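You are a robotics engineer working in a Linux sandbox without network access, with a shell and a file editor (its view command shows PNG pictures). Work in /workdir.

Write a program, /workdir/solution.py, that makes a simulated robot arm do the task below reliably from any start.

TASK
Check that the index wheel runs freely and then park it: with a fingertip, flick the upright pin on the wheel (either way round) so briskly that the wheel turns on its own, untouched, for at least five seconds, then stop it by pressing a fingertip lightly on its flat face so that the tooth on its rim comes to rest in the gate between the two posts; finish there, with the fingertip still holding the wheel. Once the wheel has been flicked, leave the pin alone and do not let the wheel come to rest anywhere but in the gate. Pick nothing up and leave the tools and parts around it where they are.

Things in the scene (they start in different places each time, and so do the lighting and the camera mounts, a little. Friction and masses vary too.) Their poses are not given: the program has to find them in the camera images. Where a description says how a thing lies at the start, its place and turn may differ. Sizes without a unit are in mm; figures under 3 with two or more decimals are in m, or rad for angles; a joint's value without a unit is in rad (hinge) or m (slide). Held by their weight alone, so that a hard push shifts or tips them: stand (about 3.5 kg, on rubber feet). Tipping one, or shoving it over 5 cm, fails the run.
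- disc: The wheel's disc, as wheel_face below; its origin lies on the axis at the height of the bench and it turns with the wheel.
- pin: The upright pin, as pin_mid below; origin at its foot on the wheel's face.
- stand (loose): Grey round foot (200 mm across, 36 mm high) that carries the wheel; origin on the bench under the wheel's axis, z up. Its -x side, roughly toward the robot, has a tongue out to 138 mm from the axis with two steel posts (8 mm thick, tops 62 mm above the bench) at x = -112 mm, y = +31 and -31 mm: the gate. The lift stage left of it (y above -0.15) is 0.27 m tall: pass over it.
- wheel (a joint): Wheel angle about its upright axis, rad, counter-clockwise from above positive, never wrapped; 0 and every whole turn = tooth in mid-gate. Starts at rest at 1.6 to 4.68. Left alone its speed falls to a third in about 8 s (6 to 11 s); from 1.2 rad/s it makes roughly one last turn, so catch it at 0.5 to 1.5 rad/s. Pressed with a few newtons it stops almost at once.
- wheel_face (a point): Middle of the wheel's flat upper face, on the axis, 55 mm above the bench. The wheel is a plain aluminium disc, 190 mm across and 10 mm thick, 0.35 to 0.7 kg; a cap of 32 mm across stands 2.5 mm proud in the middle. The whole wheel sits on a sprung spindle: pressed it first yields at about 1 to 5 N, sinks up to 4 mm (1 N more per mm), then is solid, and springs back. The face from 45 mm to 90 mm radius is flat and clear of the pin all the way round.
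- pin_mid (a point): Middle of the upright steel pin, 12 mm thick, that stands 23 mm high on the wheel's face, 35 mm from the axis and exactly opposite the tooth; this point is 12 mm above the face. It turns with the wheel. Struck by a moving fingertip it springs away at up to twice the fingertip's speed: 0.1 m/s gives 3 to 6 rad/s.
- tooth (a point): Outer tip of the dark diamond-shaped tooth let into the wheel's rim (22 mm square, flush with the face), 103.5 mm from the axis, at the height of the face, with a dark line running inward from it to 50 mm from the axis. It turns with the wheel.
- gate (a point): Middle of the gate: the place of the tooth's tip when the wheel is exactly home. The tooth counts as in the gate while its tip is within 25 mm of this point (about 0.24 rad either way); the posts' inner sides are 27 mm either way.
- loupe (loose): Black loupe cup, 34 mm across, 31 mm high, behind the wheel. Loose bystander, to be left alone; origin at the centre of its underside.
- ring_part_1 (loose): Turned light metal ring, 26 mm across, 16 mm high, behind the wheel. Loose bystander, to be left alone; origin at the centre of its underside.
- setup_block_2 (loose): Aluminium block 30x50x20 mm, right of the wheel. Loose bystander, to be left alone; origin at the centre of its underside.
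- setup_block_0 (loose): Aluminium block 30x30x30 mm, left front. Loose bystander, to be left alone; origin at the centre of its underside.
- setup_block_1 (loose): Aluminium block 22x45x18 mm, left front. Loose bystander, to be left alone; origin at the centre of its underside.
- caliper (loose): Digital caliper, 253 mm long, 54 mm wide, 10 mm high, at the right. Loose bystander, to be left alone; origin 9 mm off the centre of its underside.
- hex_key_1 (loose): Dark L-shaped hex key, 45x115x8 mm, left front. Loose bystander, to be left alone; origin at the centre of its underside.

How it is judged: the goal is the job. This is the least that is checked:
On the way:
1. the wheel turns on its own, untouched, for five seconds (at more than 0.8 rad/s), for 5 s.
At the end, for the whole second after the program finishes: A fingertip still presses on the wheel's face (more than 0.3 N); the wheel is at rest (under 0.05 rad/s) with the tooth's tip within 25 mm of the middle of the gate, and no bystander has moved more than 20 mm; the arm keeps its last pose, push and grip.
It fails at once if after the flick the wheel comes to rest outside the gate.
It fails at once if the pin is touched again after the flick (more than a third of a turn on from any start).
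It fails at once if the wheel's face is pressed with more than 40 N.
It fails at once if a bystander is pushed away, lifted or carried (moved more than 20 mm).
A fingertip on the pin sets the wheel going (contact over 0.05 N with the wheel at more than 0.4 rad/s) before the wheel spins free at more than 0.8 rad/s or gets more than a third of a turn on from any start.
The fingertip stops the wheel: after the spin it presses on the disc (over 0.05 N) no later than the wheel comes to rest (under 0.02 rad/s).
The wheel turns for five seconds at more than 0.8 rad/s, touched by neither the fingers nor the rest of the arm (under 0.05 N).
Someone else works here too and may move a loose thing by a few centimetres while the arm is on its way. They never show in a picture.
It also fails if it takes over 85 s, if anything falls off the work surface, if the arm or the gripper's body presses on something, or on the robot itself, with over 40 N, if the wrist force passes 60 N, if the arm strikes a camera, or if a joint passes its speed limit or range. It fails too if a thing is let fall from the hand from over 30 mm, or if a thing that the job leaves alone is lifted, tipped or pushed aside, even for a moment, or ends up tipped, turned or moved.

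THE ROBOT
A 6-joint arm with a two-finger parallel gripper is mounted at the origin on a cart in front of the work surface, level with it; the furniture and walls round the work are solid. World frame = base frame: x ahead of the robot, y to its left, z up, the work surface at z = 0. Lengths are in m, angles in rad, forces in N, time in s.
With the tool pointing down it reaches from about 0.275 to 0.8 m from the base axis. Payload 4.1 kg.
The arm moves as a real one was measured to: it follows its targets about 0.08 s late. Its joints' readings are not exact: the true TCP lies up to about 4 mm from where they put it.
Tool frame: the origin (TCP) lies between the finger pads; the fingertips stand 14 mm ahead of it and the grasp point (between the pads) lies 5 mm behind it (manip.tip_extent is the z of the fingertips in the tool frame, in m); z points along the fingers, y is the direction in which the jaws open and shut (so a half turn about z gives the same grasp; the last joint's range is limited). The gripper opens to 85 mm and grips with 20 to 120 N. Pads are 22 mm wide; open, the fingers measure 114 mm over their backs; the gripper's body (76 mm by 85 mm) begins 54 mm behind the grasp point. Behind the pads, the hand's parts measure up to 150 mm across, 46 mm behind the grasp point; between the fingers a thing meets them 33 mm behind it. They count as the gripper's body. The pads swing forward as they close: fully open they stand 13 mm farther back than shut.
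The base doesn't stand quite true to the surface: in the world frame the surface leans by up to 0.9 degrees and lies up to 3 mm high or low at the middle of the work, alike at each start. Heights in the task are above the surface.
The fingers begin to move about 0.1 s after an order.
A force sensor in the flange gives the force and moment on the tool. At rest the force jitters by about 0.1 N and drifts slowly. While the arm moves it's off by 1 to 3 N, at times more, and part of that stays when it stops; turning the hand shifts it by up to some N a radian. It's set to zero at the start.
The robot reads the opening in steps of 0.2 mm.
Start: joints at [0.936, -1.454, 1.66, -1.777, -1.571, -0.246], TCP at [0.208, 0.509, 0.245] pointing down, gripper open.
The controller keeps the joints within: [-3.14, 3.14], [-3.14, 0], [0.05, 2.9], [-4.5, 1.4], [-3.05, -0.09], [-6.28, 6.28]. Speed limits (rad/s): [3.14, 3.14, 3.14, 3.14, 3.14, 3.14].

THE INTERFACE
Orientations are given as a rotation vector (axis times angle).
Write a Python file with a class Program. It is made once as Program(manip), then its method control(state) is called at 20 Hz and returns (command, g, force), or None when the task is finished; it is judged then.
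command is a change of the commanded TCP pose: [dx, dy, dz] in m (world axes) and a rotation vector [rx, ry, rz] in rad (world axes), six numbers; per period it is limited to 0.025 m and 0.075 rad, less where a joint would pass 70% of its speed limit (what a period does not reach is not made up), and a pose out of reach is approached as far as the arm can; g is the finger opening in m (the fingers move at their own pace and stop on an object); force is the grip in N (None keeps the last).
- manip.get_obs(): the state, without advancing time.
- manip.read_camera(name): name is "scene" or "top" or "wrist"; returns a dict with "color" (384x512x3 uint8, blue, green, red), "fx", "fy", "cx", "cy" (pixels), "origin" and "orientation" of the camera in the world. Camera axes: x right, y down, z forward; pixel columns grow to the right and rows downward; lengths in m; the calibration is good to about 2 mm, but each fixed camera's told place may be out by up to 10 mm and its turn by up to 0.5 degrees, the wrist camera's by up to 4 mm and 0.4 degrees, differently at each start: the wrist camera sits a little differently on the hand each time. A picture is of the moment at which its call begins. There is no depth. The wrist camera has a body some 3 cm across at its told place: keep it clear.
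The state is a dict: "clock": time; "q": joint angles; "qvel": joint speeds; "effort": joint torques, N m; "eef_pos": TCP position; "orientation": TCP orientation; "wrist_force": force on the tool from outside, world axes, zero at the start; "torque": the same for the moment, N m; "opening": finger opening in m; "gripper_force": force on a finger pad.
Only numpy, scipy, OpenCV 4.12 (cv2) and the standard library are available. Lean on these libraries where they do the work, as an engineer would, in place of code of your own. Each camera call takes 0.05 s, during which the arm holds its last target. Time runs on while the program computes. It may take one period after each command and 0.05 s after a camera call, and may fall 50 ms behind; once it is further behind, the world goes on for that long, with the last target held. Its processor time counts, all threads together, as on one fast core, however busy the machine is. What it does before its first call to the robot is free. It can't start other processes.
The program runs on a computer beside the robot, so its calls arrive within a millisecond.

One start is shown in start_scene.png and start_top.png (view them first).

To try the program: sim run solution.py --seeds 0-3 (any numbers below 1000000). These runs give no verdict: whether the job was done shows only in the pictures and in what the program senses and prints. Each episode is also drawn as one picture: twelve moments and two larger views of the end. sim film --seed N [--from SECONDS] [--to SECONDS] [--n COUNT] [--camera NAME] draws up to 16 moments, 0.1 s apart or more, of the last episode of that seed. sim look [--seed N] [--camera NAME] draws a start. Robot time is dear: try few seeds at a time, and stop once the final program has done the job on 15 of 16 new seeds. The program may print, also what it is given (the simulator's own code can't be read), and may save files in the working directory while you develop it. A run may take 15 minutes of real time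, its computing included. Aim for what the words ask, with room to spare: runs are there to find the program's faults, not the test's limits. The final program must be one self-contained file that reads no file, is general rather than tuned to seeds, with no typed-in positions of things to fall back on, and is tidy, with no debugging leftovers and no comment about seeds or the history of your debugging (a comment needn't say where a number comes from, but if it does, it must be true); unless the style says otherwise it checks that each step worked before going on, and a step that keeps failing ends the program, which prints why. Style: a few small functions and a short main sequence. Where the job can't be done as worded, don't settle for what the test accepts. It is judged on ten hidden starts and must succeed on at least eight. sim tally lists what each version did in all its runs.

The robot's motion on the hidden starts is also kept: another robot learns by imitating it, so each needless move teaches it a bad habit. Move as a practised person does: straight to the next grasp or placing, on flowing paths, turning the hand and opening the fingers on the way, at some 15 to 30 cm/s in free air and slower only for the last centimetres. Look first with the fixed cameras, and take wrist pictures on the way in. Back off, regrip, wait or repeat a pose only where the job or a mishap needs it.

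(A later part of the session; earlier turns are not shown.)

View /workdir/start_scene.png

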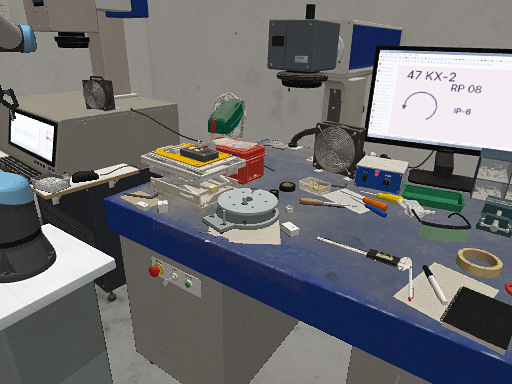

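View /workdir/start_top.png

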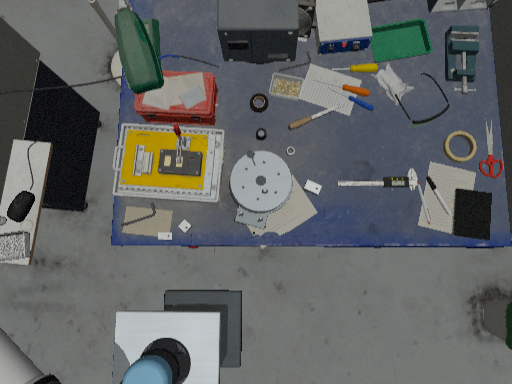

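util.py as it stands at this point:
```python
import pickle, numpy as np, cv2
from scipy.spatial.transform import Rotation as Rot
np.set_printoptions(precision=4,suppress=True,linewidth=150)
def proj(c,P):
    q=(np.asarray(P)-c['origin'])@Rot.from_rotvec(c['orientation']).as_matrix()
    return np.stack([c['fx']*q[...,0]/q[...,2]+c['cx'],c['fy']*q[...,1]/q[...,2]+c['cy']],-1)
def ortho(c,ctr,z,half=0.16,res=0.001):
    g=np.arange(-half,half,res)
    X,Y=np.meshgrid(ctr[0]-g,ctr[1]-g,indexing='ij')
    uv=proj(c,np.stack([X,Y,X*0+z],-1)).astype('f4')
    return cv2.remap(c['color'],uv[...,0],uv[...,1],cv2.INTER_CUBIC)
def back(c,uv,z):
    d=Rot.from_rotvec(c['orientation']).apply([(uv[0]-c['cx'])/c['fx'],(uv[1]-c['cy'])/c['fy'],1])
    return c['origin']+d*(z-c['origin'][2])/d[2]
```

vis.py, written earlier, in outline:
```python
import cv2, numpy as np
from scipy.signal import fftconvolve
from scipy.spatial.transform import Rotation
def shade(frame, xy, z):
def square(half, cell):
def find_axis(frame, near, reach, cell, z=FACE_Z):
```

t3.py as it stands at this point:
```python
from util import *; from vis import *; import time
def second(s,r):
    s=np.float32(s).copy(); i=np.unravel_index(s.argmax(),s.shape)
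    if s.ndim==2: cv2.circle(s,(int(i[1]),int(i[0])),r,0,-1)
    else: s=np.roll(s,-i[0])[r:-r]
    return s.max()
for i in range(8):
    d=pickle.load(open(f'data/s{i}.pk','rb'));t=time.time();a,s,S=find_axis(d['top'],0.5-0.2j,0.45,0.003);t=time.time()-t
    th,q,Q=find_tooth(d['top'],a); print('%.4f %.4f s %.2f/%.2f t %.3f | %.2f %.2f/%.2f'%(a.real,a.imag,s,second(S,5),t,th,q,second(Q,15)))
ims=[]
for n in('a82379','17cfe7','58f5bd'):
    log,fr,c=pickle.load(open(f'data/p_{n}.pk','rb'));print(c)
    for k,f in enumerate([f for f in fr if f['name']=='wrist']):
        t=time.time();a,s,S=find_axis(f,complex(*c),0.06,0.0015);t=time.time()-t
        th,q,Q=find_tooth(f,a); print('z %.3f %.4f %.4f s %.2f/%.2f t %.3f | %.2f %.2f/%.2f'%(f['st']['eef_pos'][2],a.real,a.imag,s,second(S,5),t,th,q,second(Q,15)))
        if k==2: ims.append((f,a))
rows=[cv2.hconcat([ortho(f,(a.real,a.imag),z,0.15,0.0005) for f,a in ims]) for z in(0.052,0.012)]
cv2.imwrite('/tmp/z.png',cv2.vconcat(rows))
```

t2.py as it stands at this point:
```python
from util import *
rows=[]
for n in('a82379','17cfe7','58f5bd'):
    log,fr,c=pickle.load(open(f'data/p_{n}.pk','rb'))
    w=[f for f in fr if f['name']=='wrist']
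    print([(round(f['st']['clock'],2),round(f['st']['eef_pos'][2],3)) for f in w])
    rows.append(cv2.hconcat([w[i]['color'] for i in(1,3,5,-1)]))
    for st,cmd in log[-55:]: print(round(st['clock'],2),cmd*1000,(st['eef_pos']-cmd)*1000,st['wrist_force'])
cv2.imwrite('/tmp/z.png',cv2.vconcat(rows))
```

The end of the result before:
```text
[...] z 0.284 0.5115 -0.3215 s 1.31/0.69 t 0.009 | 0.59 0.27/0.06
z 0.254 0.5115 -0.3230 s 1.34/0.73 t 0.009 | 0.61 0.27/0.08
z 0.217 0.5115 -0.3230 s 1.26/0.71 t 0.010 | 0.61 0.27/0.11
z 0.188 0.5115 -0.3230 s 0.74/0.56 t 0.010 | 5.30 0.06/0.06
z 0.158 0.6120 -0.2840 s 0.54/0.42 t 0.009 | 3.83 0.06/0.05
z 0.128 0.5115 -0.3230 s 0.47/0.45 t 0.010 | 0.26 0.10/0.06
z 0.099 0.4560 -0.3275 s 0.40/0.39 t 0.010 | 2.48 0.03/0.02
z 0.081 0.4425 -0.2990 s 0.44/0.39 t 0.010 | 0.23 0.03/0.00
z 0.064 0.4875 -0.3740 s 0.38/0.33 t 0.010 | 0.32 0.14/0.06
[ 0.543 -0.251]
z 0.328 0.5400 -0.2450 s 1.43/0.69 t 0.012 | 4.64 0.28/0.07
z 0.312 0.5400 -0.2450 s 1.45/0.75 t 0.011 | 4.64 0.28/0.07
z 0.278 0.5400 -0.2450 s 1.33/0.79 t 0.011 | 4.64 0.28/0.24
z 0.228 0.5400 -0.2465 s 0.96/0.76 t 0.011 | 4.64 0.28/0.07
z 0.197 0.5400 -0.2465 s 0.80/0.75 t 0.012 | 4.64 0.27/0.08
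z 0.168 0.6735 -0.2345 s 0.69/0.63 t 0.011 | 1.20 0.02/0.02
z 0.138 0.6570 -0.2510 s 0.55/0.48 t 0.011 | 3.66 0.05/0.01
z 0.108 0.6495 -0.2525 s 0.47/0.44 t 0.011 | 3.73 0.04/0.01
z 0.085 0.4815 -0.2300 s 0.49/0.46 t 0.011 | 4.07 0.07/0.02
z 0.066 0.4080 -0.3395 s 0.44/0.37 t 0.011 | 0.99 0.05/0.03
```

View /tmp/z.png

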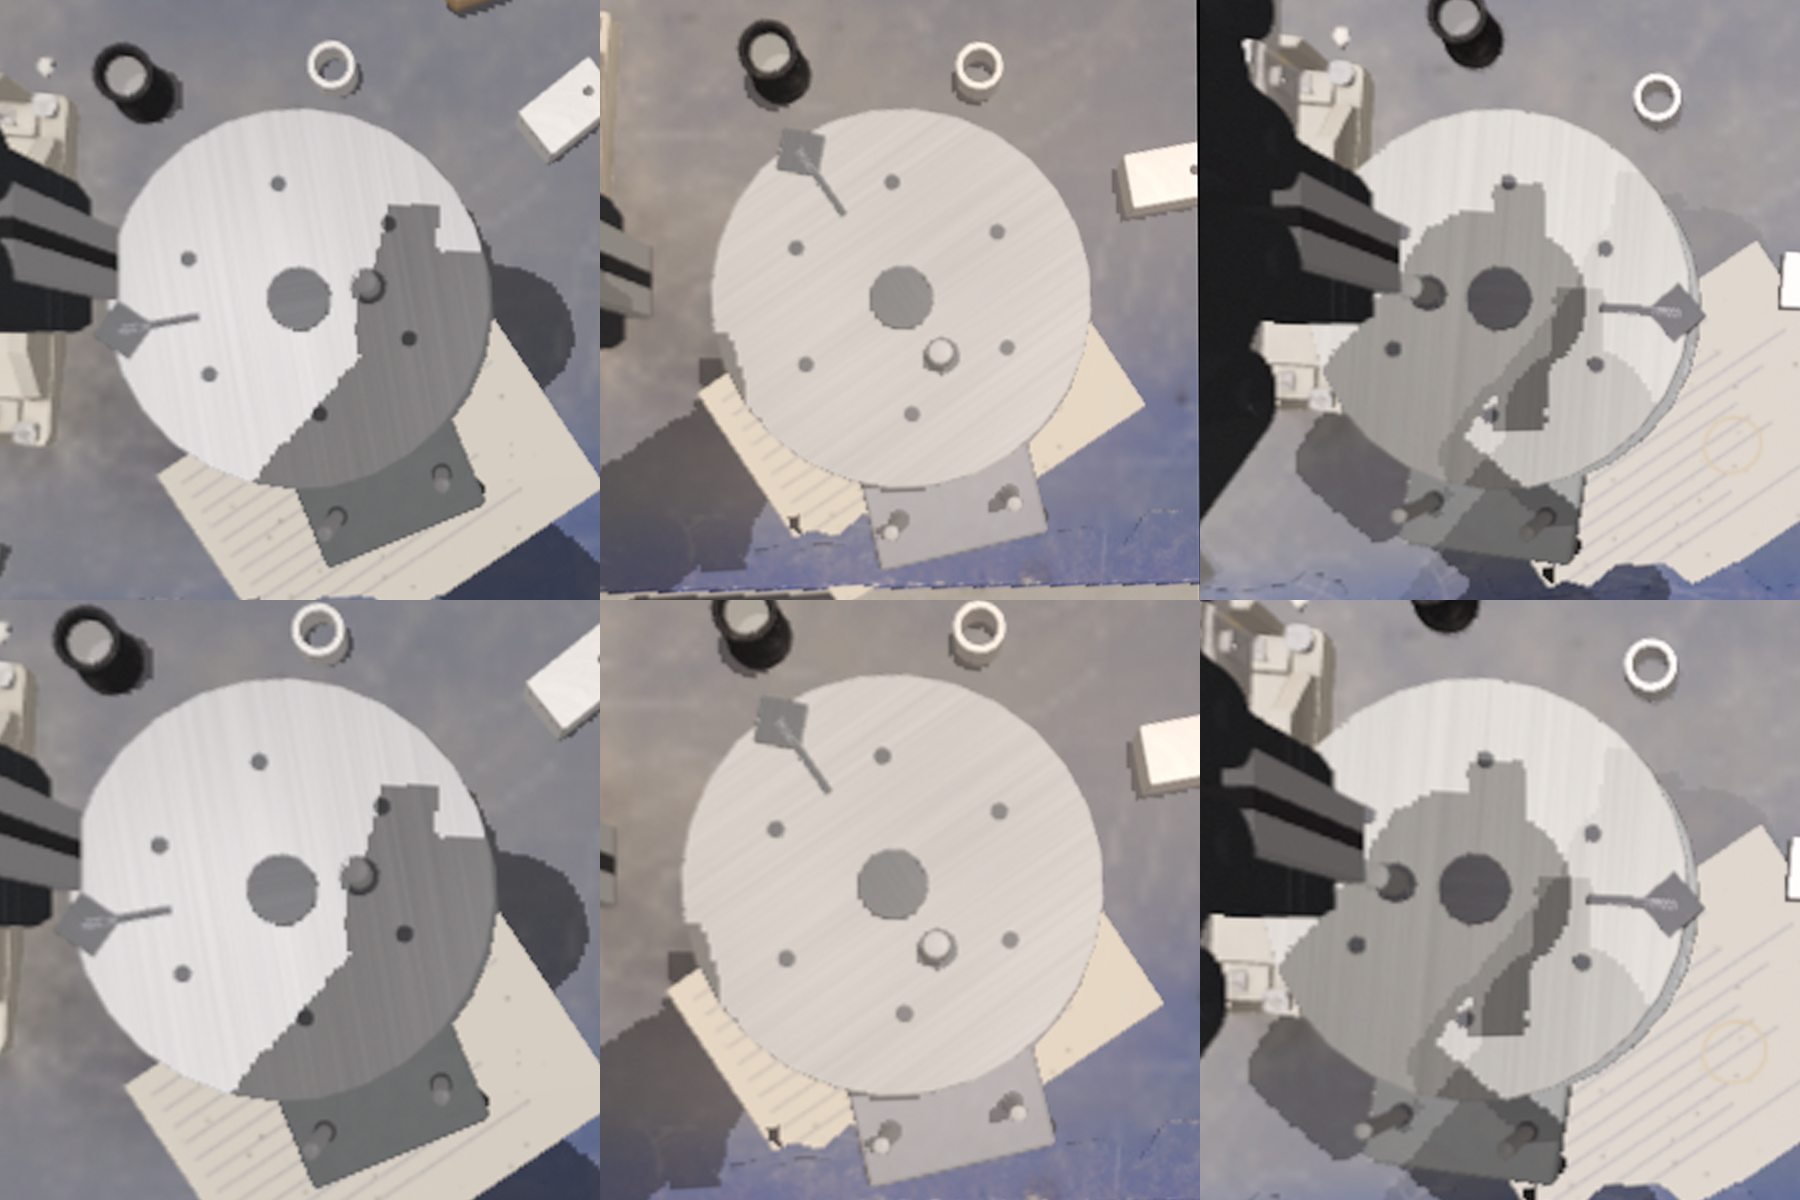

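```bash
cd /workdir; cat > vis.py <<'E'
import cv2, numpy as np
from scipy.signal import fftconvolve
from scipy.ndimage import gaussian_filter1d
from scipy.spatial.transform import Rotation
FACE_Z=0.055
HAND = np.array([(0, 328), (135, 268), (165, 268), (192, 224), (256, 224), (260, 268), (290, 270), (460, 384), (0, 384)])
def prep(frame,name):
    frame["shade"] = cv2.GaussianBlur(np.log(np.float32(frame["color"]) + 10), (0, 0), 0.6)
    if name == "wrist":
        cv2.fillPoly(frame["shade"], [HAND], [np.nan] * 3)
    return frame
def shade(frame, xy, z):
    points = np.stack(np.broadcast_arrays(xy.real, xy.imag, z), -1) - frame["origin"]
    x, y, depth = np.moveaxis(points @ Rotation.from_rotvec(frame["orientation"]).as_matrix(), -1, 0)
    u = np.float32(frame["fx"] * x / depth + frame["cx"])
    v = np.float32(frame["fy"] * y / depth + frame["cy"])
    return cv2.remap(frame["shade"], u, v, cv2.INTER_LINEAR, borderValue=[np.nan] * 3)
def square(half, cell):
    n=round(half / cell)
    side = np.arange(-n, n + 1) * cell
    return side + 1j * side[:, None]
def edges(frame, grid, z, floor=0.03):
    gy, gx = np.nan_to_num(np.gradient(shade(frame, grid, z), axis=(0, 1)))
    slope = gx + 1j * gy
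    return (slope ** 2).mean(-1) / ((gx ** 2 + gy ** 2).mean(-1) + floor ** 2)
def find_axis(frame, near, reach, cell, z=FACE_Z):
    grid = near + square(reach + 0.1, cell)
    offset = square(0.1, cell)
    rings = [np.exp(-0.5 * ((abs(offset) - r) / cell) ** 2) for r in (0.016, 0.095)]
    kernel = sum(ring / ring.sum() for ring in rings) * np.exp(-2j * np.angle(offset))
    score = fftconvolve(edges(frame, grid, z), kernel, "same").real
    return grid.flat[score.argmax()], score.max(), score
def find_tooth(frame, axis, z=FACE_Z):
    angles = np.arange(0, 2 * np.pi, 0.01)
    radius = np.arange(0.052, 0.089, 0.002)
    half_width = np.maximum(0.002, radius - 0.0725) + 0.004
    turn = np.exp(1j * angles)[:, None]
    left, middle, right = (shade(frame, axis + turn * (radius + 1j * s * half_width), z).mean(-1) for s in (1, 0, -1))
    score = np.nan_to_num(np.minimum(left, right) - middle).clip(-0.3, 0.3).mean(1)
    score = gaussian_filter1d(score, 2, mode="wrap")
    return angles[score.argmax()], score.max(), score
def find_gate(frame, axis, cell=0.0015):
    grid = square(0.15, cell)
    field = gaussian_filter(edges(frame, axis + grid, 0.012), 1)
    side = np.linspace(0.1, 0.138, 20)
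    outline = np.r_[side + 0.046j, side - 0.046j, 0.138 + 1j * np.linspace(-0.046, 0.046, 40)]
    facing = np.repeat([-1, 1], 40)
    angles = np.arange(0.5 * np.pi, 1.5 * np.pi, 0.01)
    turn = np.exp(1j * angles)[:, None]
    at = (turn * outline - grid[0, 0]) / cell
    score = (map_coordinates(field, [at.imag, at.real], order=1) / turn ** 2 * facing).real.mean(1)
    return angles[score.argmax()], score.max(), score
from scipy.ndimage import gaussian_filter, map_coordinates
E
cat > t3.py <<'E'
from util import *; from vis import *; import time
def second(s,r):
    s=np.float32(s).copy(); i=np.unravel_index(s.argmax(),s.shape)
    if s.ndim==2: cv2.circle(s,(int(i[1]),int(i[0])),r,0,-1)
    else: s=np.roll(s,-i[0])[r:-r]
    return s.max()
def rep(f,name,near,reach,cell):
    t=time.time();prep(f,name);a,s,S=find_axis(f,near,reach,cell);th,q,Q=find_tooth(f,a);g,h,H=find_gate(f,a,cell);t=time.time()-t
    print('%s z %.3f %.4f %.4f s %.2f/%.2f t %.3f | %.2f %.2f/%.2f | gate %.2f %.2f/%.2f'%(name,f['origin'][2]-.129,a.real,a.imag,s,second(S,5),t,th,q,second(Q,15),g,h,second(H,12)))
if __name__=='__main__':
  for i in range(8):
    d=pickle.load(open(f'data/s{i}.pk','rb'));rep(d['top'],'top',0.5-0.2j,0.45,0.003)
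  for n in('a82379','17cfe7','58f5bd'):
    log,fr,c=pickle.load(open(f'data/p_{n}.pk','rb'));print(c)
    for k,f in enumerate([f for f in fr if f['name']=='wrist']): rep(f,'wrist',complex(*c),0.06,0.0015)
E
python3 t3.py
```

```text
top z 1.227 0.5030 -0.3170 s 1.54/0.83 t 0.030 | 0.61 0.22/0.05 | gate 3.34 0.52/0.20
top z 1.260 0.5750 -0.3050 s 1.59/0.71 t 0.027 | 0.33 0.23/0.05 | gate 3.62 0.42/0.20
top z 1.234 0.5660 -0.2990 s 1.58/0.75 t 0.026 | 1.75 0.20/0.05 | gate 3.54 0.33/0.21
top z 1.254 0.5330 -0.3050 s 1.57/0.77 t 0.026 | 5.41 0.26/0.06 | gate 3.34 0.31/0.16
top z 1.222 0.5210 -0.2810 s 1.52/0.74 t 0.026 | 0.97 0.22/0.05 | gate 2.74 0.58/0.21
top z 1.253 0.5060 -0.2780 s 1.50/0.79 t 0.026 | 6.04 0.25/0.06 | gate 2.92 0.59/0.17
top z 1.256 0.5060 -0.3020 s 1.58/0.83 t 0.026 | 0.23 0.23/0.05 | gate 3.56 0.58/0.19
top z 1.225 0.5420 -0.2510 s 1.49/0.77 t 0.027 | 4.63 0.22/0.06 | gate 2.96 0.46/0.14
[ 0.564 -0.299]
wrist z 0.329 0.5595 -0.2915 s 1.39/0.71 t 0.018 | 1.76 0.28/0.07 | gate 3.52 0.54/0.17
wrist z 0.313 0.5580 -0.2930 s 1.35/0.66 t 0.016 | 1.73 0.28/0.07 | gate 3.51 0.56/0.16
wrist z 0.282 0.5580 -0.2930 s 1.37/0.63 t 0.016 | 1.74 0.14/0.07 | gate 3.52 0.60/0.16
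wrist z 0.248 0.5580 -0.2930 s 1.33/0.47 t 0.016 | 0.18 0.07/0.04 | gate 3.54 0.51/0.14
wrist z 0.215 0.5580 -0.2930 s 0.53/0.39 t 0.016 | 5.40 0.06/0.06 | gate 3.55 0.42/0.18
wrist z 0.184 0.6630 -0.3230 s 0.38/0.34 t 0.016 | 5.15 0.15/0.09 | gate 3.37 0.11/0.10
wrist z 0.154 0.6615 -0.3260 s 0.36/0.31 t 0.017 | 5.13 0.16/0.10 | gate 3.35 0.11/0.08
wrist z 0.125 0.6600 -0.3305 s 0.35/0.31 t 0.017 | 3.86 0.10/0.09 | gate 3.29 0.09/0.07
wrist z 0.096 0.6570 -0.3350 s 0.31/0.28 t 0.017 | 3.84 0.10/0.00 | gate 4.43 0.10/0.08
wrist z 0.065 0.4605 -0.3500 s 0.22/0.22 t 0.017 | 5.72 0.06/0.02 | gate 3.99 0.13/0.11
[ 0.501 -0.317]
wrist z 0.328 0.5130 -0.3215 s 1.22/0.78 t 0.016 | 0.61 0.27/0.06 | gate 3.37 0.58/0.09
wrist z 0.313 0.5130 -0.3215 s 1.23/0.76 t 0.016 | 0.61 0.26/0.06 | gate 3.37 0.58/0.12
wrist z 0.284 0.5115 -0.3215 s 1.22/0.70 t 0.015 | 0.59 0.27/0.06 | gate 3.37 0.47/0.09
wrist z 0.255 0.5115 -0.3230 s 1.21/0.64 t 0.015 | 0.61 0.27/0.06 | gate 3.36 0.47/0.11
wrist z 0.217 0.5115 -0.3230 s 0.89/0.58 t 0.016 | 0.60 0.24/0.05 | gate 3.37 0.47/0.13
wrist z 0.188 0.5100 -0.3245 s 0.42/0.34 t 0.016 | 5.33 0.06/0.06 | gate 3.36 0.35/0.10
wrist z 0.158 0.5100 -0.3230 s 0.36/0.34 t 0.016 | 3.24 0.06/0.06 | gate 3.37 0.40/0.09
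wrist z 0.129 0.6075 -0.3755 s 0.36/0.34 t 0.016 | 3.08 0.04/0.03 | gate 3.01 0.09/0.06
wrist z 0.100 0.5100 -0.3230 s 0.31/0.30 t 0.016 | 5.30 0.06/0.00 | gate 3.38 0.43/0.08
wrist z 0.082 0.5100 -0.3245 s 0.28/0.27 t 0.017 | 5.31 0.06/0.00 | gate 3.37 0.41/0.09
wrist z 0.065 0.5520 -0.4625 s 0.27/0.23 t 0.016 | 2.64 0.02/0.00 | gate 2.20 0.10/0.09
[ 0.543 -0.251]
wrist z 0.328 0.5400 -0.2450 s 1.36/0.71 t 0.016 | 4.64 0.28/0.07 | gate 2.98 0.38/0.11
wrist z 0.313 0.5400 -0.2450 s 1.31/0.75 t 0.015 | 4.64 0.28/0.07 | gate 2.98 0.50/0.17
wrist z 0.278 0.5400 -0.2450 s 1.31/0.67 t 0.015 | 4.64 0.28/0.07 | gate 3.02 0.36/0.16
wrist z 0.228 0.5400 -0.2465 s 0.71/0.65 t 0.015 | 4.64 0.28/0.07 | gate 3.02 0.30/0.19
wrist z 0.198 0.6780 -0.2300 s 0.63/0.44 t 0.015 | 3.40 0.05/0.04 | gate 3.60 0.10/0.10
wrist z 0.168 0.6750 -0.2330 s 0.60/0.41 t 0.015 | 3.38 0.05/0.00 | gate 3.58 0.12/0.08
wrist z 0.138 0.6735 -0.2315 s 0.38/0.37 t 0.016 | 5.24 0.00/0.00 | gate 3.60 0.12/0.10
wrist z 0.108 0.6240 -0.3395 s 0.34/0.32 t 0.016 | 1.26 0.05/0.01 | gate 2.61 0.15/0.10
wrist z 0.085 0.6210 -0.3410 s 0.31/0.30 t 0.016 | 2.73 0.04/0.02 | gate 2.58 0.16/0.11
wrist z 0.066 0.6180 -0.3440 s 0.28/0.24 t 0.016 | 2.67 0.02/0.00 | gate 2.54 0.15/0.14
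```

```bash
cd /workdir; cat > t4.py <<'E'
from t3 import *
for i in range(8):
    d=pickle.load(open(f'data/s{i}.pk','rb'));a=find_axis(prep(d['top'],'top'),0.5-0.2j,0.45,0.003)[0];print(a);rep(d['scene'],'scene',a,0.06,0.002)
ims=[]
for n in('a82379','17cfe7','58f5bd'):
    log,fr,c=pickle.load(open(f'data/p_{n}.pk','rb'));print(c)
    for k,f in enumerate([f for f in fr if f['name']=='scene']): rep(f,'scene',complex(*c),0.06,0.002); ims.append(ortho(f,c,0.055,0.15))
cv2.imwrite('/tmp/z.png',cv2.hconcat(ims))
E
python3 t4.py
```

View /tmp/z.png

```text
(0.503-0.317j)
scene z 0.353 0.5110 -0.3310 s 1.00/0.47 t 0.011 | 0.61 0.26/0.06 | gate 3.35 0.47/0.20
(0.575-0.305j)
scene z 0.359 0.5590 -0.3010 s 1.33/0.66 t 0.011 | 0.33 0.24/0.07 | gate 3.60 0.46/0.21
(0.5660000000000001-0.29900000000000004j)
scene z 0.354 0.5660 -0.3010 s 1.43/0.80 t 0.010 | 1.68 0.14/0.05 | gate 3.50 0.46/0.12
(0.533-0.305j)
scene z 0.363 0.5250 -0.2970 s 1.52/0.75 t 0.010 | 5.42 0.25/0.09 | gate 3.30 0.55/0.14
(0.521-0.281j)
scene z 0.378 0.5230 -0.2790 s 1.31/0.74 t 0.010 | 0.96 0.25/0.08 | gate 2.71 0.45/0.30
(0.506-0.278j)
scene z 0.354 0.5020 -0.2800 s 1.36/0.78 t 0.010 | 6.08 0.20/0.06 | gate 2.91 0.44/0.26
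(0.506-0.30200000000000005j)
scene z 0.379 0.5200 -0.2860 s 1.29/0.61 t 0.010 | 0.26 0.25/0.08 | gate 3.54 0.65/0.26
(0.542-0.251j)
scene z 0.348 0.5320 -0.2550 s 1.37/0.75 t 0.011 | 4.60 0.22/0.08 | gate 2.97 0.44/0.23
[ 0.564 -0.299]
scene z 0.354 0.5660 -0.3010 s 1.43/0.80 t 0.012 | 1.68 0.14/0.05 | gate 3.50 0.46/0.12
scene z 0.354 0.5660 -0.3010 s 1.10/0.70 t 0.011 | 1.68 0.14/0.04 | gate 3.47 0.14/0.13
[ 0.501 -0.317]
scene z 0.353 0.5110 -0.3310 s 1.00/0.47 t 0.011 | 0.61 0.26/0.06 | gate 3.35 0.47/0.20
scene z 0.353 0.5110 -0.3290 s 0.95/0.42 t 0.010 | 1.11 0.05/0.04 | gate 3.36 0.53/0.20
[ 0.543 -0.251]
scene z 0.348 0.5310 -0.2550 s 1.37/0.64 t 0.010 | 4.62 0.22/0.08 | gate 2.97 0.39/0.22
scene z 0.348 0.5310 -0.2550 s 1.19/0.62 t 0.010 | 4.62 0.15/0.09 | gate 3.08 0.19/0.13
```

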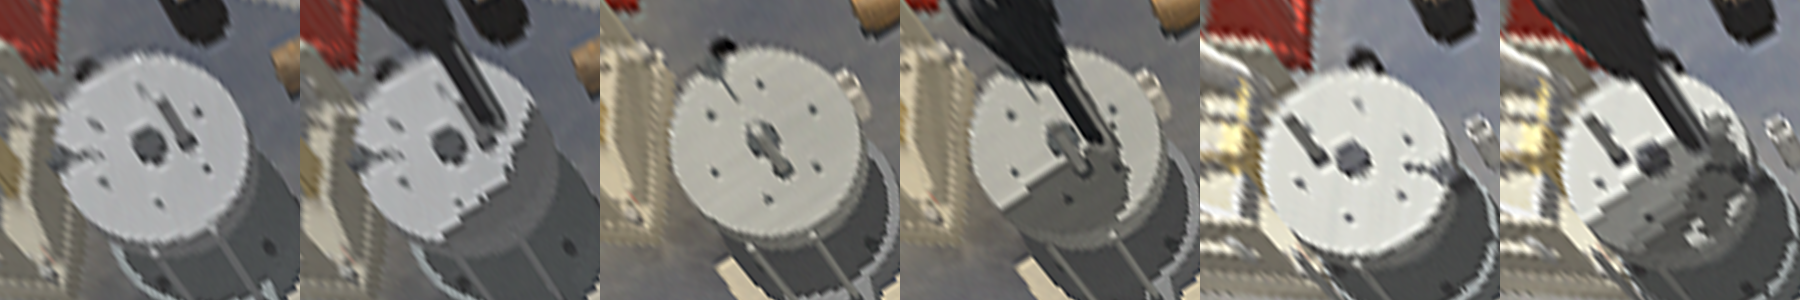

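```bash
cd /workdir; cat > solution.py <<'E'
"""Flick the index wheel, let it run, then stop it with the tooth in the gate.

Places on the bench are complex numbers x + iy; angles are counter-clockwise from +x.
The wheel is always flicked clockwise, so the tooth nears the gate in view of the wrist camera.
"""
from collections import namedtuple

import cv2
import numpy as np
from scipy.interpolate import CubicHermiteSpline
from scipy.ndimage import gaussian_filter, gaussian_filter1d, map_coordinates
from scipy.optimize import least_squares
from scipy.signal import fftconvolve
from scipy.spatial.transform import Rotation

PERIOD = 0.05
ARM_LAG = 0.117           # from an order to the arm being there
TURN = 2 * np.pi
STILL = np.zeros(3)
# Fingers down, camera on the right, the hand's narrow side toward the lift stage.
HAND_DOWN = Rotation.from_matrix([[0, -1, 0], [-1, 0, 0], [0, 0, -1]])
HAND_TURN_STEPS = 60
HAND_IN_PICTURE = np.array([(0, 328), (135, 268), (165, 268), (192, 224), (256, 224),
                            (260, 268), (290, 270), (460, 384), (0, 384)])

FACE_Z, DISC_RADIUS, CAP_RADIUS, PIN_ORBIT = 0.055, 0.095, 0.016, 0.035
TONGUE_Z, TONGUE_REACH, TONGUE_HALF_WIDTH = 0.012, 0.138, 0.046
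GATE_HALF_ANGLE = 0.24
AXIS_SEEN, TOOTH_SEEN, GATE_SEEN = 0.9, 0.16, 0.22   # least match scores

LOOK_Z = 0.305            # fingertip height that clears the lift stage
RUN_UP = 0.036
FLICK_SPEED = 0.12
FREE_RUN, FREE_SPEED = 5.4, 0.8
CATCH_SPEED = 1.1         # wheel speed at which it is best caught
PRESS_SPOT = 0.062 + 0.026j   # from the axis: clear of pin and gate
HOVER, PRESS_DEPTH, PRESS_SPEED = 0.005, 0.002, 0.04
CONTACT_N = 1.5
TRIES = 3

Wheel = namedtuple("Wheel", "axis tooth gate")


class Failure(Exception):
    """The job cannot go on."""


def point(xy, z):
    return np.array([xy.real, xy.imag, z])


def wrap(angle):
    return (angle + np.pi) % TURN - np.pi


# ---------------------------------------------------------------- seeing

def shade(frame, xy, z):
    """Log colour of the world points (xy, z); NaN where they are out of sight."""
    rays = np.stack(np.broadcast_arrays(xy.real, xy.imag, z), -1) - frame["origin"]
    x, y, depth = np.moveaxis(rays @ Rotation.from_rotvec(frame["orientation"]).as_matrix(), -1, 0)
    u = np.float32(frame["fx"] * x / depth + frame["cx"])
    v = np.float32(frame["fy"] * y / depth + frame["cy"])
    return cv2.remap(frame["shade"], u, v, cv2.INTER_LINEAR, borderValue=[np.nan] * 3)


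def square(half, cell):
    side = np.arange(-round(half / cell), round(half / cell) + 1) * cell
    return side + 1j * side[:, None]


def edges(frame, grid, z):
    """Edges on a level plane: size 0 to 1, phase twice the direction of the edge's normal."""
    gy, gx = np.nan_to_num(np.gradient(shade(frame, grid, z), axis=(0, 1)))
    return ((gx + 1j * gy) ** 2).mean(-1) / ((gx ** 2 + gy ** 2).mean(-1) + 0.03 ** 2)


def find_axis(frame, near, reach, cell, z=FACE_Z):
    """Common centre of the cap and the rim, or None."""
    grid = near + square(reach + 0.1, cell)
    offset = square(0.1, cell)
    rings = [np.exp(-0.5 * ((abs(offset) - r) / cell) ** 2) for r in (CAP_RADIUS, DISC_RADIUS)]
    kernel = sum(ring / ring.sum() for ring in rings) * np.exp(-2j * np.angle(offset))
    score = fftconvolve(edges(frame, grid, z), kernel, "same").real
    return grid.flat[score.argmax()] if score.max() > AXIS_SEEN else None


def find_tooth(frame, axis, z=FACE_Z):
    """Direction in which a radius is darker than both its sides (line and diamond), or None."""
    angles = np.arange(0, TURN, 0.01)
    radius = np.arange(0.052, 0.089, 0.002)
    aside = 1j * (np.maximum(0.002, radius - 0.0725) + 0.004)
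    turn = np.exp(1j * angles)[:, None]
    left, middle, right = (shade(frame, axis + turn * (radius + side * aside), z).mean(-1)
                           for side in (1, 0, -1))
    darker = np.nan_to_num(np.minimum(left, right) - middle).clip(-0.3, 0.3)
    score = gaussian_filter1d(darker.mean(1), 2, mode="wrap")
    return angles[score.argmax()] if score.max() > TOOTH_SEEN else None


def find_gate(frame, axis, cell=0.0015):
    """Direction in which the outline of the stand's tongue fits, or None."""
    grid = square(0.15, cell)
    field = gaussian_filter(edges(frame, axis + grid, TONGUE_Z), 1)
    side, half = np.linspace(0.1, TONGUE_REACH, 20), 1j * TONGUE_HALF_WIDTH
    outline = np.r_[side + half, side - half, TONGUE_REACH + np.linspace(-half, half, 40)]
    facing = np.repeat([-1, 1], 40)
    angles = np.arange(0.5 * np.pi, 1.5 * np.pi, 0.01)
    turn = np.exp(1j * angles)[:, None]
    at = (turn * outline - grid[0, 0]) / cell
    score = (map_coordinates(field, [at.imag, at.real], order=1) / turn ** 2 * facing).real.mean(1)
    return angles[score.argmax()] if score.max() > GATE_SEEN else None


def find_wheel(frame, near):
    axis = find_axis(frame, near, 0.06, 0.0015)
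    if axis is None:
        return None
    wheel = Wheel(axis, find_tooth(frame, axis), find_gate(frame, axis))
    return None if None in wheel else wheel


# ---------------------------------------------------------------- the coasting wheel

def coast(params, t):
    """Tooth direction and clockwise speed at time t, under viscous and dry friction."""
    angle, speed, decay_time, dry = params
    decay = np.exp(-t / decay_time)
    return angle - (speed + dry) * decay_time * (1 - decay) + dry * t, (speed + dry) * decay - dry


def fit_coast(times, angles):
    """Coasting parameters from tooth sightings timed from the present; recent ones count most."""
    steps = (0.3 - np.diff(angles)) % TURN - 0.3
    angles = angles[0] - np.r_[0, np.cumsum(steps)]
    spread = 0.015 * (1 - times / 3)

    def misfit(params):
        return np.r_[(coast(params, times)[0] - angles) / spread, (params[2:] - (8, 0.15)) / (3, 0.3)]

    guess = [angles[-1], (angles[0] - angles[-1]) / (times[-1] - times[0]), 8, 0.15]
    bounds = ([-np.inf, -np.inf, 2, 0], np.inf)
    return least_squares(misfit, guess, bounds=bounds, loss="soft_l1", max_nfev=30).x


def choose_pass(params, gate, not_before):
    """Time from now to the tooth's best pass through the gate, or its last one; None if none is left."""
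    times = np.arange(0.25, 30, 0.005)
    angle, speed = coast(params, times)
    passes = np.flatnonzero((np.diff((angle - gate) // TURN) < 0) & (speed[1:] > 0.1))
    if not passes.size:
        return None
    late = [i for i in passes if times[i] > not_before] or passes[-1:]
    return times[min(late, key=lambda i: abs(speed[i] - CATCH_SPEED))]


# ---------------------------------------------------------------- moving

class Arm:
    """Steers the shut fingertips. Its moves are generators that yield one command a period."""

    def __init__(self, manip, state):
        self.manip, self.state = manip, state
        self.target, self.velocity = self.tip, STILL
        turn = (HAND_DOWN * Rotation.from_rotvec(state["orientation"]).inv()).as_rotvec()
        ease = (1 - np.cos(np.linspace(0, np.pi, HAND_TURN_STEPS + 1))) / 2
        self.turns = iter(np.outer(np.diff(ease), turn))

    @property
    def tip(self):
        return self.state["eef_pos"] - [0, 0, self.manip.tip_extent]

    @property
    def push(self):
        return self.state["wrist_force"][2]

    @property
    def clock(self):
        return self.state["clock"]

    def step(self, shift=STILL):
        self.target = self.target + shift
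        return np.r_[shift, next(self.turns, STILL)], 0.0, 40.0

    def sweep(self, goal, mean_speed, end_velocity=STILL):
        """Curve on from the present motion so as to pass the goal at the given velocity."""
        steps = max(2, round(np.linalg.norm(goal - self.target) / mean_speed / PERIOD))
        path = CubicHermiteSpline([0, steps * PERIOD], [self.target, goal], [self.velocity, end_velocity])
        for place in path(np.arange(1, steps + 1) * PERIOD):
            yield self.step(place - self.target)
        self.velocity = end_velocity

    def mean_push(self, periods):
        readings = []
        for _ in range(periods):
            yield self.step()
            readings.append(self.push)
        return np.mean(readings)

    def picture(self, camera):
        clock = self.manip.get_obs()["clock"]
        frame = self.manip.read_camera(camera)
        image = cv2.GaussianBlur(np.log(np.float32(frame["color"]) + 10), (0, 0), 0.6)
        if camera == "wrist":
            cv2.fillPoly(image, [HAND_IN_PICTURE], [np.nan] * 3)
        return dict(frame, shade=image, clock=clock)

    def picture_in_passing(self, camera):
        """Longer steps before and after make up for the period that the picture takes."""
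        yield self.step(1.5 * PERIOD * self.velocity)
        frame = self.picture(camera)
        yield self.step(1.5 * PERIOD * self.velocity)
        return frame


# ---------------------------------------------------------------- the job

def look_place(axis):
    return point(axis + 0.04j, LOOK_Z)


def fly_in(arm):
    """Find the wheel from above and arc over the lift stage toward it; return its axis."""
    for _ in range(TRIES):
        axis = find_axis(arm.picture("top"), 0.45, 0.5, 0.003)
        if axis is not None:
            break
    else:
        raise Failure("the top camera does not find the wheel")
    goal = look_place(axis) + [-0.01, 0.025, 0.01]
    way = goal - arm.target
    cruise = 0.29 * way / np.linalg.norm(way) + [0, 0, 0.04]
    yield from arm.sweep(arm.target + 0.1 * way + [0, 0, 0.012], 0.15, cruise)
    yield from arm.sweep(goal, 0.27, np.array([0.02, -0.12, -0.1]))
    return axis


def flick_line(wheel):
    """The pin's place and the direction in which it sets off."""
    outward = -np.exp(1j * wheel.tooth)
    return wheel.axis + PIN_ORBIT * outward, -1j * outward


def feel_face(arm):
    """Sink until the fingertip meets something; return its height, or None if there is nothing."""
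    readings = []
    while arm.target[2] > FACE_Z - 0.012:
        readings.append(arm.push)
        if len(readings) > 4 and arm.push - np.median(readings[2:-1]) > CONTACT_N:
            height, arm.velocity = arm.tip[2] + 0.0007, STILL
            if (yield from arm.mean_push(2)) - np.median(readings[2:-1]) > 0.7 * CONTACT_N:
                return height
        yield arm.step(np.array([0, 0, -0.02 * PERIOD]))
    arm.velocity = STILL
    return None


def land_behind_pin(arm, wheel):
    """Come down on the face behind the pin; return its height, or None if the wheel is not as seen."""
    before = find_axis((yield from arm.picture_in_passing("scene")), wheel.axis, 0.04, 0.002)
    pin, along = flick_line(wheel)
    start = pin - RUN_UP * along
    yield from arm.sweep(point(start, FACE_Z + 0.045), 0.2, np.array([0, 0, -0.13]))
    after = find_axis((yield from arm.picture_in_passing("scene")), wheel.axis, 0.07, 0.002)
    if before is not None and after is not None and abs(after - before) > 0.006:
        return None
    yield from arm.sweep(point(start, FACE_Z + 0.008), 0.06, np.array([0, 0, -0.02]))
    return (yield from feel_face(arm))


def flick(arm, wheel, face):
    """Strike the pin, then swing up over it to hover at the press spot; return when it was struck."""
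    pin, along = flick_line(wheel)
    stroke, spot = point(FLICK_SPEED * along, 0), wheel.axis + PRESS_SPOT
    yield from arm.sweep(point(pin - RUN_UP * along, face + 0.003), 0.03, np.array([0, 0, 0.04]))
    yield from arm.sweep(point(pin - 0.024 * along, face + 0.009), 0.07, stroke)
    yield from arm.sweep(point(pin - 0.006 * along, face + 0.009), FLICK_SPEED, stroke)
    struck = arm.clock + ARM_LAG
    onward = 0.06 * np.exp(1j * np.angle(spot - pin))
    yield from arm.sweep(point(pin + 0.012 * along, face + 0.034), 0.12, point(onward, 0.08))
    yield from arm.sweep(point(spot, face + 0.03), 0.13, np.array([0, 0, -0.09]))
    yield from arm.sweep(point(spot, face + HOVER), 0.055)
    return struck


def watch(arm, wheel, face, struck):
    """Follow the tooth until the chosen pass is near.

    Returns the time of that pass and the wheel's speed at the end of the free run,
    or None if the wheel is not turning.
    """
    sightings = []
    while True:
        frame = arm.picture("wrist")
        now, tooth = frame["clock"], find_tooth(frame, wheel.axis, face)
        if tooth is not None:
            sightings.append((now, tooth))
        times, angles = np.reshape(sightings, (-1, 2)).T
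        if len(times) >= 5 and np.ptp(wrap(angles - angles[0])) > 0.2:
            params = fit_coast(times - now, angles)
            free_run_left = struck + FREE_RUN - now
            wait = choose_pass(params, wheel.gate, free_run_left)
            if wait is None:
                raise Failure("the wheel is too slow to reach the gate again")
            if wait < 0.5:
                return now + wait, coast(params, free_run_left)[1]
        elif now > struck + 4:
            return None
        yield arm.step()


def press(arm, face, moment):
    """Meet the face at the given moment and keep a light push on it."""
    free = yield from arm.mean_push(2)
    while arm.target[2] > face - PRESS_DEPTH + 1e-6:
        height = face + np.clip(PRESS_SPEED * (moment - ARM_LAG - arm.clock), -PRESS_DEPTH, HOVER)
        yield arm.step(np.array([0, 0, height - arm.target[2]]))
    yield from arm.mean_push(2)
    for _ in range(2 * TRIES):
        push = (yield from arm.mean_push(3)) - free
        if CONTACT_N < push < 12:
            return push
        yield arm.step(np.array([0, 0, 0.0007 * np.sign(push - 2 * CONTACT_N)]))
    raise Failure("the fingertip finds no light hold on the face")


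def check_parked(arm, wheel, face):
    """Return the tooth's angle from mid-gate, having seen it at rest there."""
    first = find_tooth(arm.picture("wrist"), wheel.axis, face)
    yield from arm.mean_push(3)
    second = find_tooth(arm.picture("wrist"), wheel.axis, face)
    if first is None or second is None or abs(wrap(second - wheel.gate)) > GATE_HALF_ANGLE:
        raise Failure("the tooth is not seen in the gate")
    if abs(wrap(second - first)) > 0.025:
        raise Failure("the wheel is still turning")
    return wrap(second - wheel.gate)


def job(arm):
    axis, first_angle = (yield from fly_in(arm)), None
    for attempt in range(TRIES):
        if attempt:
            yield from arm.sweep(arm.target + [0, 0, 0.04], 0.1, np.array([0, 0, 0.15]))
            yield from arm.sweep(look_place(axis), 0.18)
        wheel, trouble = find_wheel((yield from arm.picture_in_passing("wrist")), axis), None
        if wheel is None:
            trouble = "the wrist camera does not make out the wheel"
            continue
        axis = wheel.axis
        first_angle = first_angle or wheel.tooth - wheel.gate
        if abs(wrap(wheel.tooth - wheel.gate - first_angle)) > 0.5:
            raise Failure("the wheel was flicked but did not keep turning")
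        face = yield from land_behind_pin(arm, wheel)
        if face is None:
            trouble = "the wheel is not where it was seen"
            continue
        struck = yield from flick(arm, wheel, face)
        catch = yield from watch(arm, wheel, face, struck)
        if catch is not None:
            break
        trouble = "the flick does not set the wheel going"
    else:
        raise Failure(trouble)
    moment, free_speed = catch
    push = yield from press(arm, face, moment)
    error = yield from check_parked(arm, wheel, face)
    if moment - struck < FREE_RUN or free_speed < FREE_SPEED:
        raise Failure("the wheel is parked, but it did not run freely for five seconds")
    print(f"Ran free for {moment - struck:.1f} s; parked {error:+.2f} rad from mid-gate with {push:.1f} N.")


class Program:
    def __init__(self, manip):
        self.arm = Arm(manip, manip.get_obs())
        self.commands = job(self.arm)

    def control(self, state):
        self.arm.state = state
        try:
            return next(self.commands, None)
        except Failure as why:
            print("Stopped:", why)
            return None
E
cat > wrap.py <<'E'

# ---- development logging
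import pickle, hashlib
LOG=dict(st=[],fr=[],ev=[],id=None)
def _spy(name,show=True):
    f=globals()[name]
    def g(*a,**k):
        r=f(*a,**k); LOG['ev'].append((name,LOG['st'][-1][0]['clock'],[x for x in a if not isinstance(x,dict)],r))
        if show: print(name,round(LOG['st'][-1][0]['clock'],2),r if r is None else np.round(r,4))
        return r
    globals()[name]=g
for n in('find_axis','find_wheel'): _spy(n)
for n in('find_tooth','fit_coast','choose_pass'): _spy(n,False)
_pic=Arm.picture
def pic(s,cam):
    f=_pic(s,cam); LOG['fr'].append({**{k:v for k,v in f.items() if k!='shade'},'name':cam})
    if LOG['id'] is None: LOG['id']=hashlib.md5(f['color'].tobytes()).hexdigest()[:6]; print('id',LOG['id'])
    return f
Arm.picture=pic
_ctl=Program.control
def ctl(s,st):
    LOG['st'].append((st,s.arm.target.copy())); r=_ctl(s,st)
    if r is None:
        for c in('scene','top'): s.arm.picture(c)
        LOG['ev']=[(a,b,[tuple(x) if isinstance(x,tuple) else x for x in c],tuple(d) if isinstance(d,tuple) else d) for a,b,c,d in LOG['ev']]
        pickle.dump(LOG,open('/workdir/data/r_%s.pk'%LOG['id'],'wb'))
    return r
Program.control=ctl
E
cat solution.py wrap.py > dev.py; sim run dev.py --seeds 0-1
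```

```text
seed 0: stopped at 19.30 s: the program stopped with an error, or used up its computing time (19.3 s)
  peaks (forces smoothed over 0.04 s; joint_speed as a share of its limit): {'wrist_N': 5.21, 'joint_speed': 0.26}
  printed:
    Traceback (most recent call last):
      File "/workdir/dev.py", line 409, in ctl
        pickle.dump(LOG,open('/workdir/data/r_%s.pk'%LOG['id'],'wb'))
        ~~~~~~~~~~~^^^^^^^^^^^^^^^^^^^^^^^^^^^^^^^^^^^^^^^^^^^^^^^^^^
    OSError: [Errno 27] File too large
    id a82379
    find_axis 0.0 (0.564-0.3j)
    find_axis 3.5 (0.5595-0.2925j)
    find_wheel 3.5 [0.5595-0.2925j 1.75  +0.j     3.5108+0.j    ]
    find_axis 3.65 (0.5675-0.3005j)
    find_axis 4.8 (0.5675-0.3005j)
    Ran free for 12.2 s; parked +0.09 rad from mid-gate with 3.9 N.
seed 1: stopped at 22.70 s: the program stopped with an error, or used up its computing time (22.7 s)
  peaks (forces smoothed over 0.04 s; joint_speed as a share of its limit): {'wrist_N': 5.76, 'joint_speed': 0.28}
  printed:
    Traceback (most recent call last):
      File "/workdir/dev.py", line 409, in ctl
        pickle.dump(LOG,open('/workdir/data/r_%s.pk'%LOG['id'],'wb'))
        ~~~~~~~~~~~^^^^^^^^^^^^^^^^^^^^^^^^^^^^^^^^^^^^^^^^^^^^^^^^^^
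    OSError: [Errno 27] File too large
    id 17cfe7
    find_axis 0.0 (0.501-0.315j)
    find_axis 3.45 (0.5115-0.3225j)
    find_wheel 3.45 [0.5115-0.3225j 0.6   +0.j     3.3608+0.j    ]
    find_axis 3.6 (0.5095-0.3305j)
    find_axis 4.75 (0.5095-0.3305j)
    Ran free for 15.7 s; parked +0.04 rad from mid-gate with 2.9 N.
seed 0 drawn, picture: /workdir/pics/film_13_0.png
seed 1 drawn, picture: /workdir/pics/film_13_1.png
2 run
```

```bash
cd /workdir; ls -la data | head -30; rm data/r_*; python3 - <<'E'
s=open('wrap.py').read()
s=s.replace("        pickle.dump(","        for f in LOG['fr']: f['color']=cv2.imencode('.jpg',f['color'],[1,93])[1]\n        pickle.dump(")
open('wrap.py','w').write(s)
E
cat solution.py wrap.py > dev.py; sim run dev.py --seeds 2-5
cat > an.py <<'E'
from util import *; import sys, solution as S
import glob,os
def load(n):
    L=pickle.load(open(f'data/r_{n}.pk','rb'))
    for f in L['fr']: f['color']=cv2.imdecode(f['color'],1)
    return L
if __name__=='__main__':
  ids=sys.argv[1:]
  if ids[0].isdigit() and len(ids[0])<3: ids=[p[7:13] for p in sorted(glob.glob('data/r_*'),key=os.path.getmtime)[-int(ids[0]):]]
  rows=[]
  for n in ids:
    L=load(n); ev=L['ev']
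    fits=[e for e in ev if e[0]=='fit_coast']; w=[e for e in ev if e[0]=='find_wheel'][-1][3]
    te=[e for e in ev if e[0]=='find_tooth']; face=te[-1][2][1]
    t,a=fits[-1][2]; p=fits[-1][3]; res=S.wrap(S.coast(p,t)[0]-a)
    cp=[e for e in ev if e[0]=='choose_pass'][-1]; wait=cp[3]; t0=cp[2][2]-S.FREE_RUN
    print(n,'pin %.0f gate %.0f axis %.3f %.3f face %.4f'%(np.degrees(w[1]+np.pi)%360,np.degrees(w[2]),w[0].real,w[0].imag,face),'w0 %.2f w5 %.2f wcatch %.2f'%(S.coast(p,t0)[1],S.coast(p,t0+5)[1],S.coast(p,wait)[1]),p[2:],'n',len(t),'last %.2f'%t[-1],'res sd %.3f max %.3f'%(res.std(),abs(res).max()),'err',te[-1][3] and round(S.wrap(te[-1][3]-w[2]),3))
    fr=L['fr']; W=[f for f in fr if f['name']=='wrist']
    sc=[f for f in fr if f['name']=='scene'][-1]; u,v=proj(sc,[w[0].real,w[0].imag,.055]).astype(int)
    rows.append(cv2.hconcat([W[-1]['color'],cv2.resize(sc['color'][v-50:v+46,u-60:u+52],None,fx=4,fy=4,interpolation=cv2.INTER_CUBIC)]))
  if len(rows)%2: rows.append(rows[0]*0)
  cv2.imwrite('/tmp/z.png',cv2.vconcat([cv2.hconcat(rows[i:i+2]) for i in range(0,len(rows),2)]))
E
python3 an.py 4
```

View /tmp/z.png

```text
total 169960
drwxr-xr-x 2 agent agent     4096 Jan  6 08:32 .
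drwxr-xr-x 4 agent agent     4096 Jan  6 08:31 ..
-rw-r--r-- 1 agent agent  8934684 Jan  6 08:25 p_17cfe7.pk
-rw-r--r-- 1 agent agent  8341882 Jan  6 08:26 p_58f5bd.pk
-rw-r--r-- 1 agent agent  8342439 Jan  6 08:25 p_a82379.pk
-rw-r--r-- 1 agent agent 67108864 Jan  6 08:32 r_17cfe7.pk
-rw-r--r-- 1 agent agent 67108864 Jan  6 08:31 r_a82379.pk
-rw-r--r-- 1 agent agent  1770906 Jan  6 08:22 s0.pk
-rw-r--r-- 1 agent agent  1770906 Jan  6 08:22 s1.pk
-rw-r--r-- 1 agent agent  1770906 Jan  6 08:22 s2.pk
-rw-r--r-- 1 agent agent  1770906 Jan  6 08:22 s3.pk
-rw-r--r-- 1 agent agent  1770906 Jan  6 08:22 s4.pk
-rw-r--r-- 1 agent agent  1770906 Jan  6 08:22 s5.pk
-rw-r--r-- 1 agent agent  1770906 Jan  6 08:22 s6.pk
-rw-r--r-- 1 agent agent  1770906 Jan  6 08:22 s7.pk
seed 2: ran (21.15 s)
  peaks (forces smoothed over 0.04 s; joint_speed as a share of its limit): {'wrist_N': 5.49, 'joint_speed': 0.25}
  printed:
    id 41b739
    find_axis 0.0 (0.573-0.303j)
    find_axis 3.5 (0.5625-0.3j)
    find_wheel 3.5 [0.5625-0.3j 0.33  +0.j  3.6208+0.j ]
    find_axis 3.65 (0.5585-0.302j)
    find_axis 4.8 (0.5585-0.302j)
    Ran free for 12.8 s; parked -0.02 rad from mid-gate with 3.1 N.
seed 3: ran (25.7 s, 0.05 s of it while the program computed)
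  peaks (forces smoothed over 0.04 s; joint_speed as a share of its limit): {'wrist_N': 7.49, 'joint_speed': 0.27}
  printed:
    id 58c590
    find_axis 0.0 (0.534-0.306j)
    find_axis 3.45 (0.5325-0.2925j)
    find_wheel 3.45 [0.5325-0.2925j 5.42  +0.j     3.3008+0.j    ]
    find_axis 3.6 (0.5265-0.2965j)
    find_axis 4.7 (0.5245-0.2965j)
    Ran free for 17.4 s; parked +0.11 rad from mid-gate with 2.9 N.
seed 4: ran (23.65 s)
  peaks (forces smoothed over 0.04 s; joint_speed as a share of its limit): {'wrist_N': 5.48, 'joint_speed': 0.27}
  printed:
    id d6e509
    find_axis 0.0 (0.522-0.279j)
    find_axis 3.35 (0.5295-0.279j)
    find_wheel 3.35 [0.5295-0.279j 0.99  +0.j    2.7608+0.j   ]
    find_axis 3.5 (0.5235-0.279j)
    find_axis 4.65 (0.5255-0.279j)
    Ran free for 15.5 s; parked -0.02 rad from mid-gate with 3.4 N.
seed 5: ran (19.2 s)
  peaks (forces smoothed over 0.04 s; joint_speed as a share of its limit): {'wrist_N': 5.8, 'joint_speed': 0.27}
  printed:
    id 983284
    find_axis 0.0 (0.504-0.279j)
    find_axis 3.35 (0.504-0.2775j)
    find_wheel 3.35 [0.504 -0.2775j 6.08  +0.j     2.9208+0.j    ]
    find_axis 3.5 (0.502-0.2795j)
    find_axis 4.65 (0.502-0.2795j)
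    Ran free for 11.0 s; parked -0.01 rad from mid-gate with 3.7 N.
seed 2 drawn, picture: /workdir/pics/film_17_2.png
seed 3 drawn, picture: /workdir/pics/film_17_3.png
seed 4 drawn, picture: /workdir/pics/film_17_4.png
seed 5 drawn, picture: /workdir/pics/film_17_5.png
4 run
983284 pin 168 gate 167 axis 0.504 -0.278 face 0.0531 w0 5.58 w5 3.06 wcatch 1.44 [8.7747 0.2184] n 67 last -0.10 res sd 0.023 max 0.054 err -0.011
58c590 pin 131 gate 189 axis 0.533 -0.292 face 0.0521 w0 5.99 w5 3.76 wcatch 1.19 [10.7731  0.0134] n 104 last -0.20 res sd 0.042 max 0.065 err 0.109
d6e509 pin 237 gate 158 axis 0.529 -0.279 face 0.0531 w0 5.59 w5 3.24 wcatch 0.94 [9.7667 0.2627] n 103 last 0.00 res sd 0.039 max 0.087 err -0.021
41b739 pin 199 gate 207 axis 0.562 -0.300 face 0.0530 w0 5.07 w5 2.84 wcatch 1.08 [9.0591 0.1976] n 81 last 0.00 res sd 0.016 max 0.042 err -0.021
```

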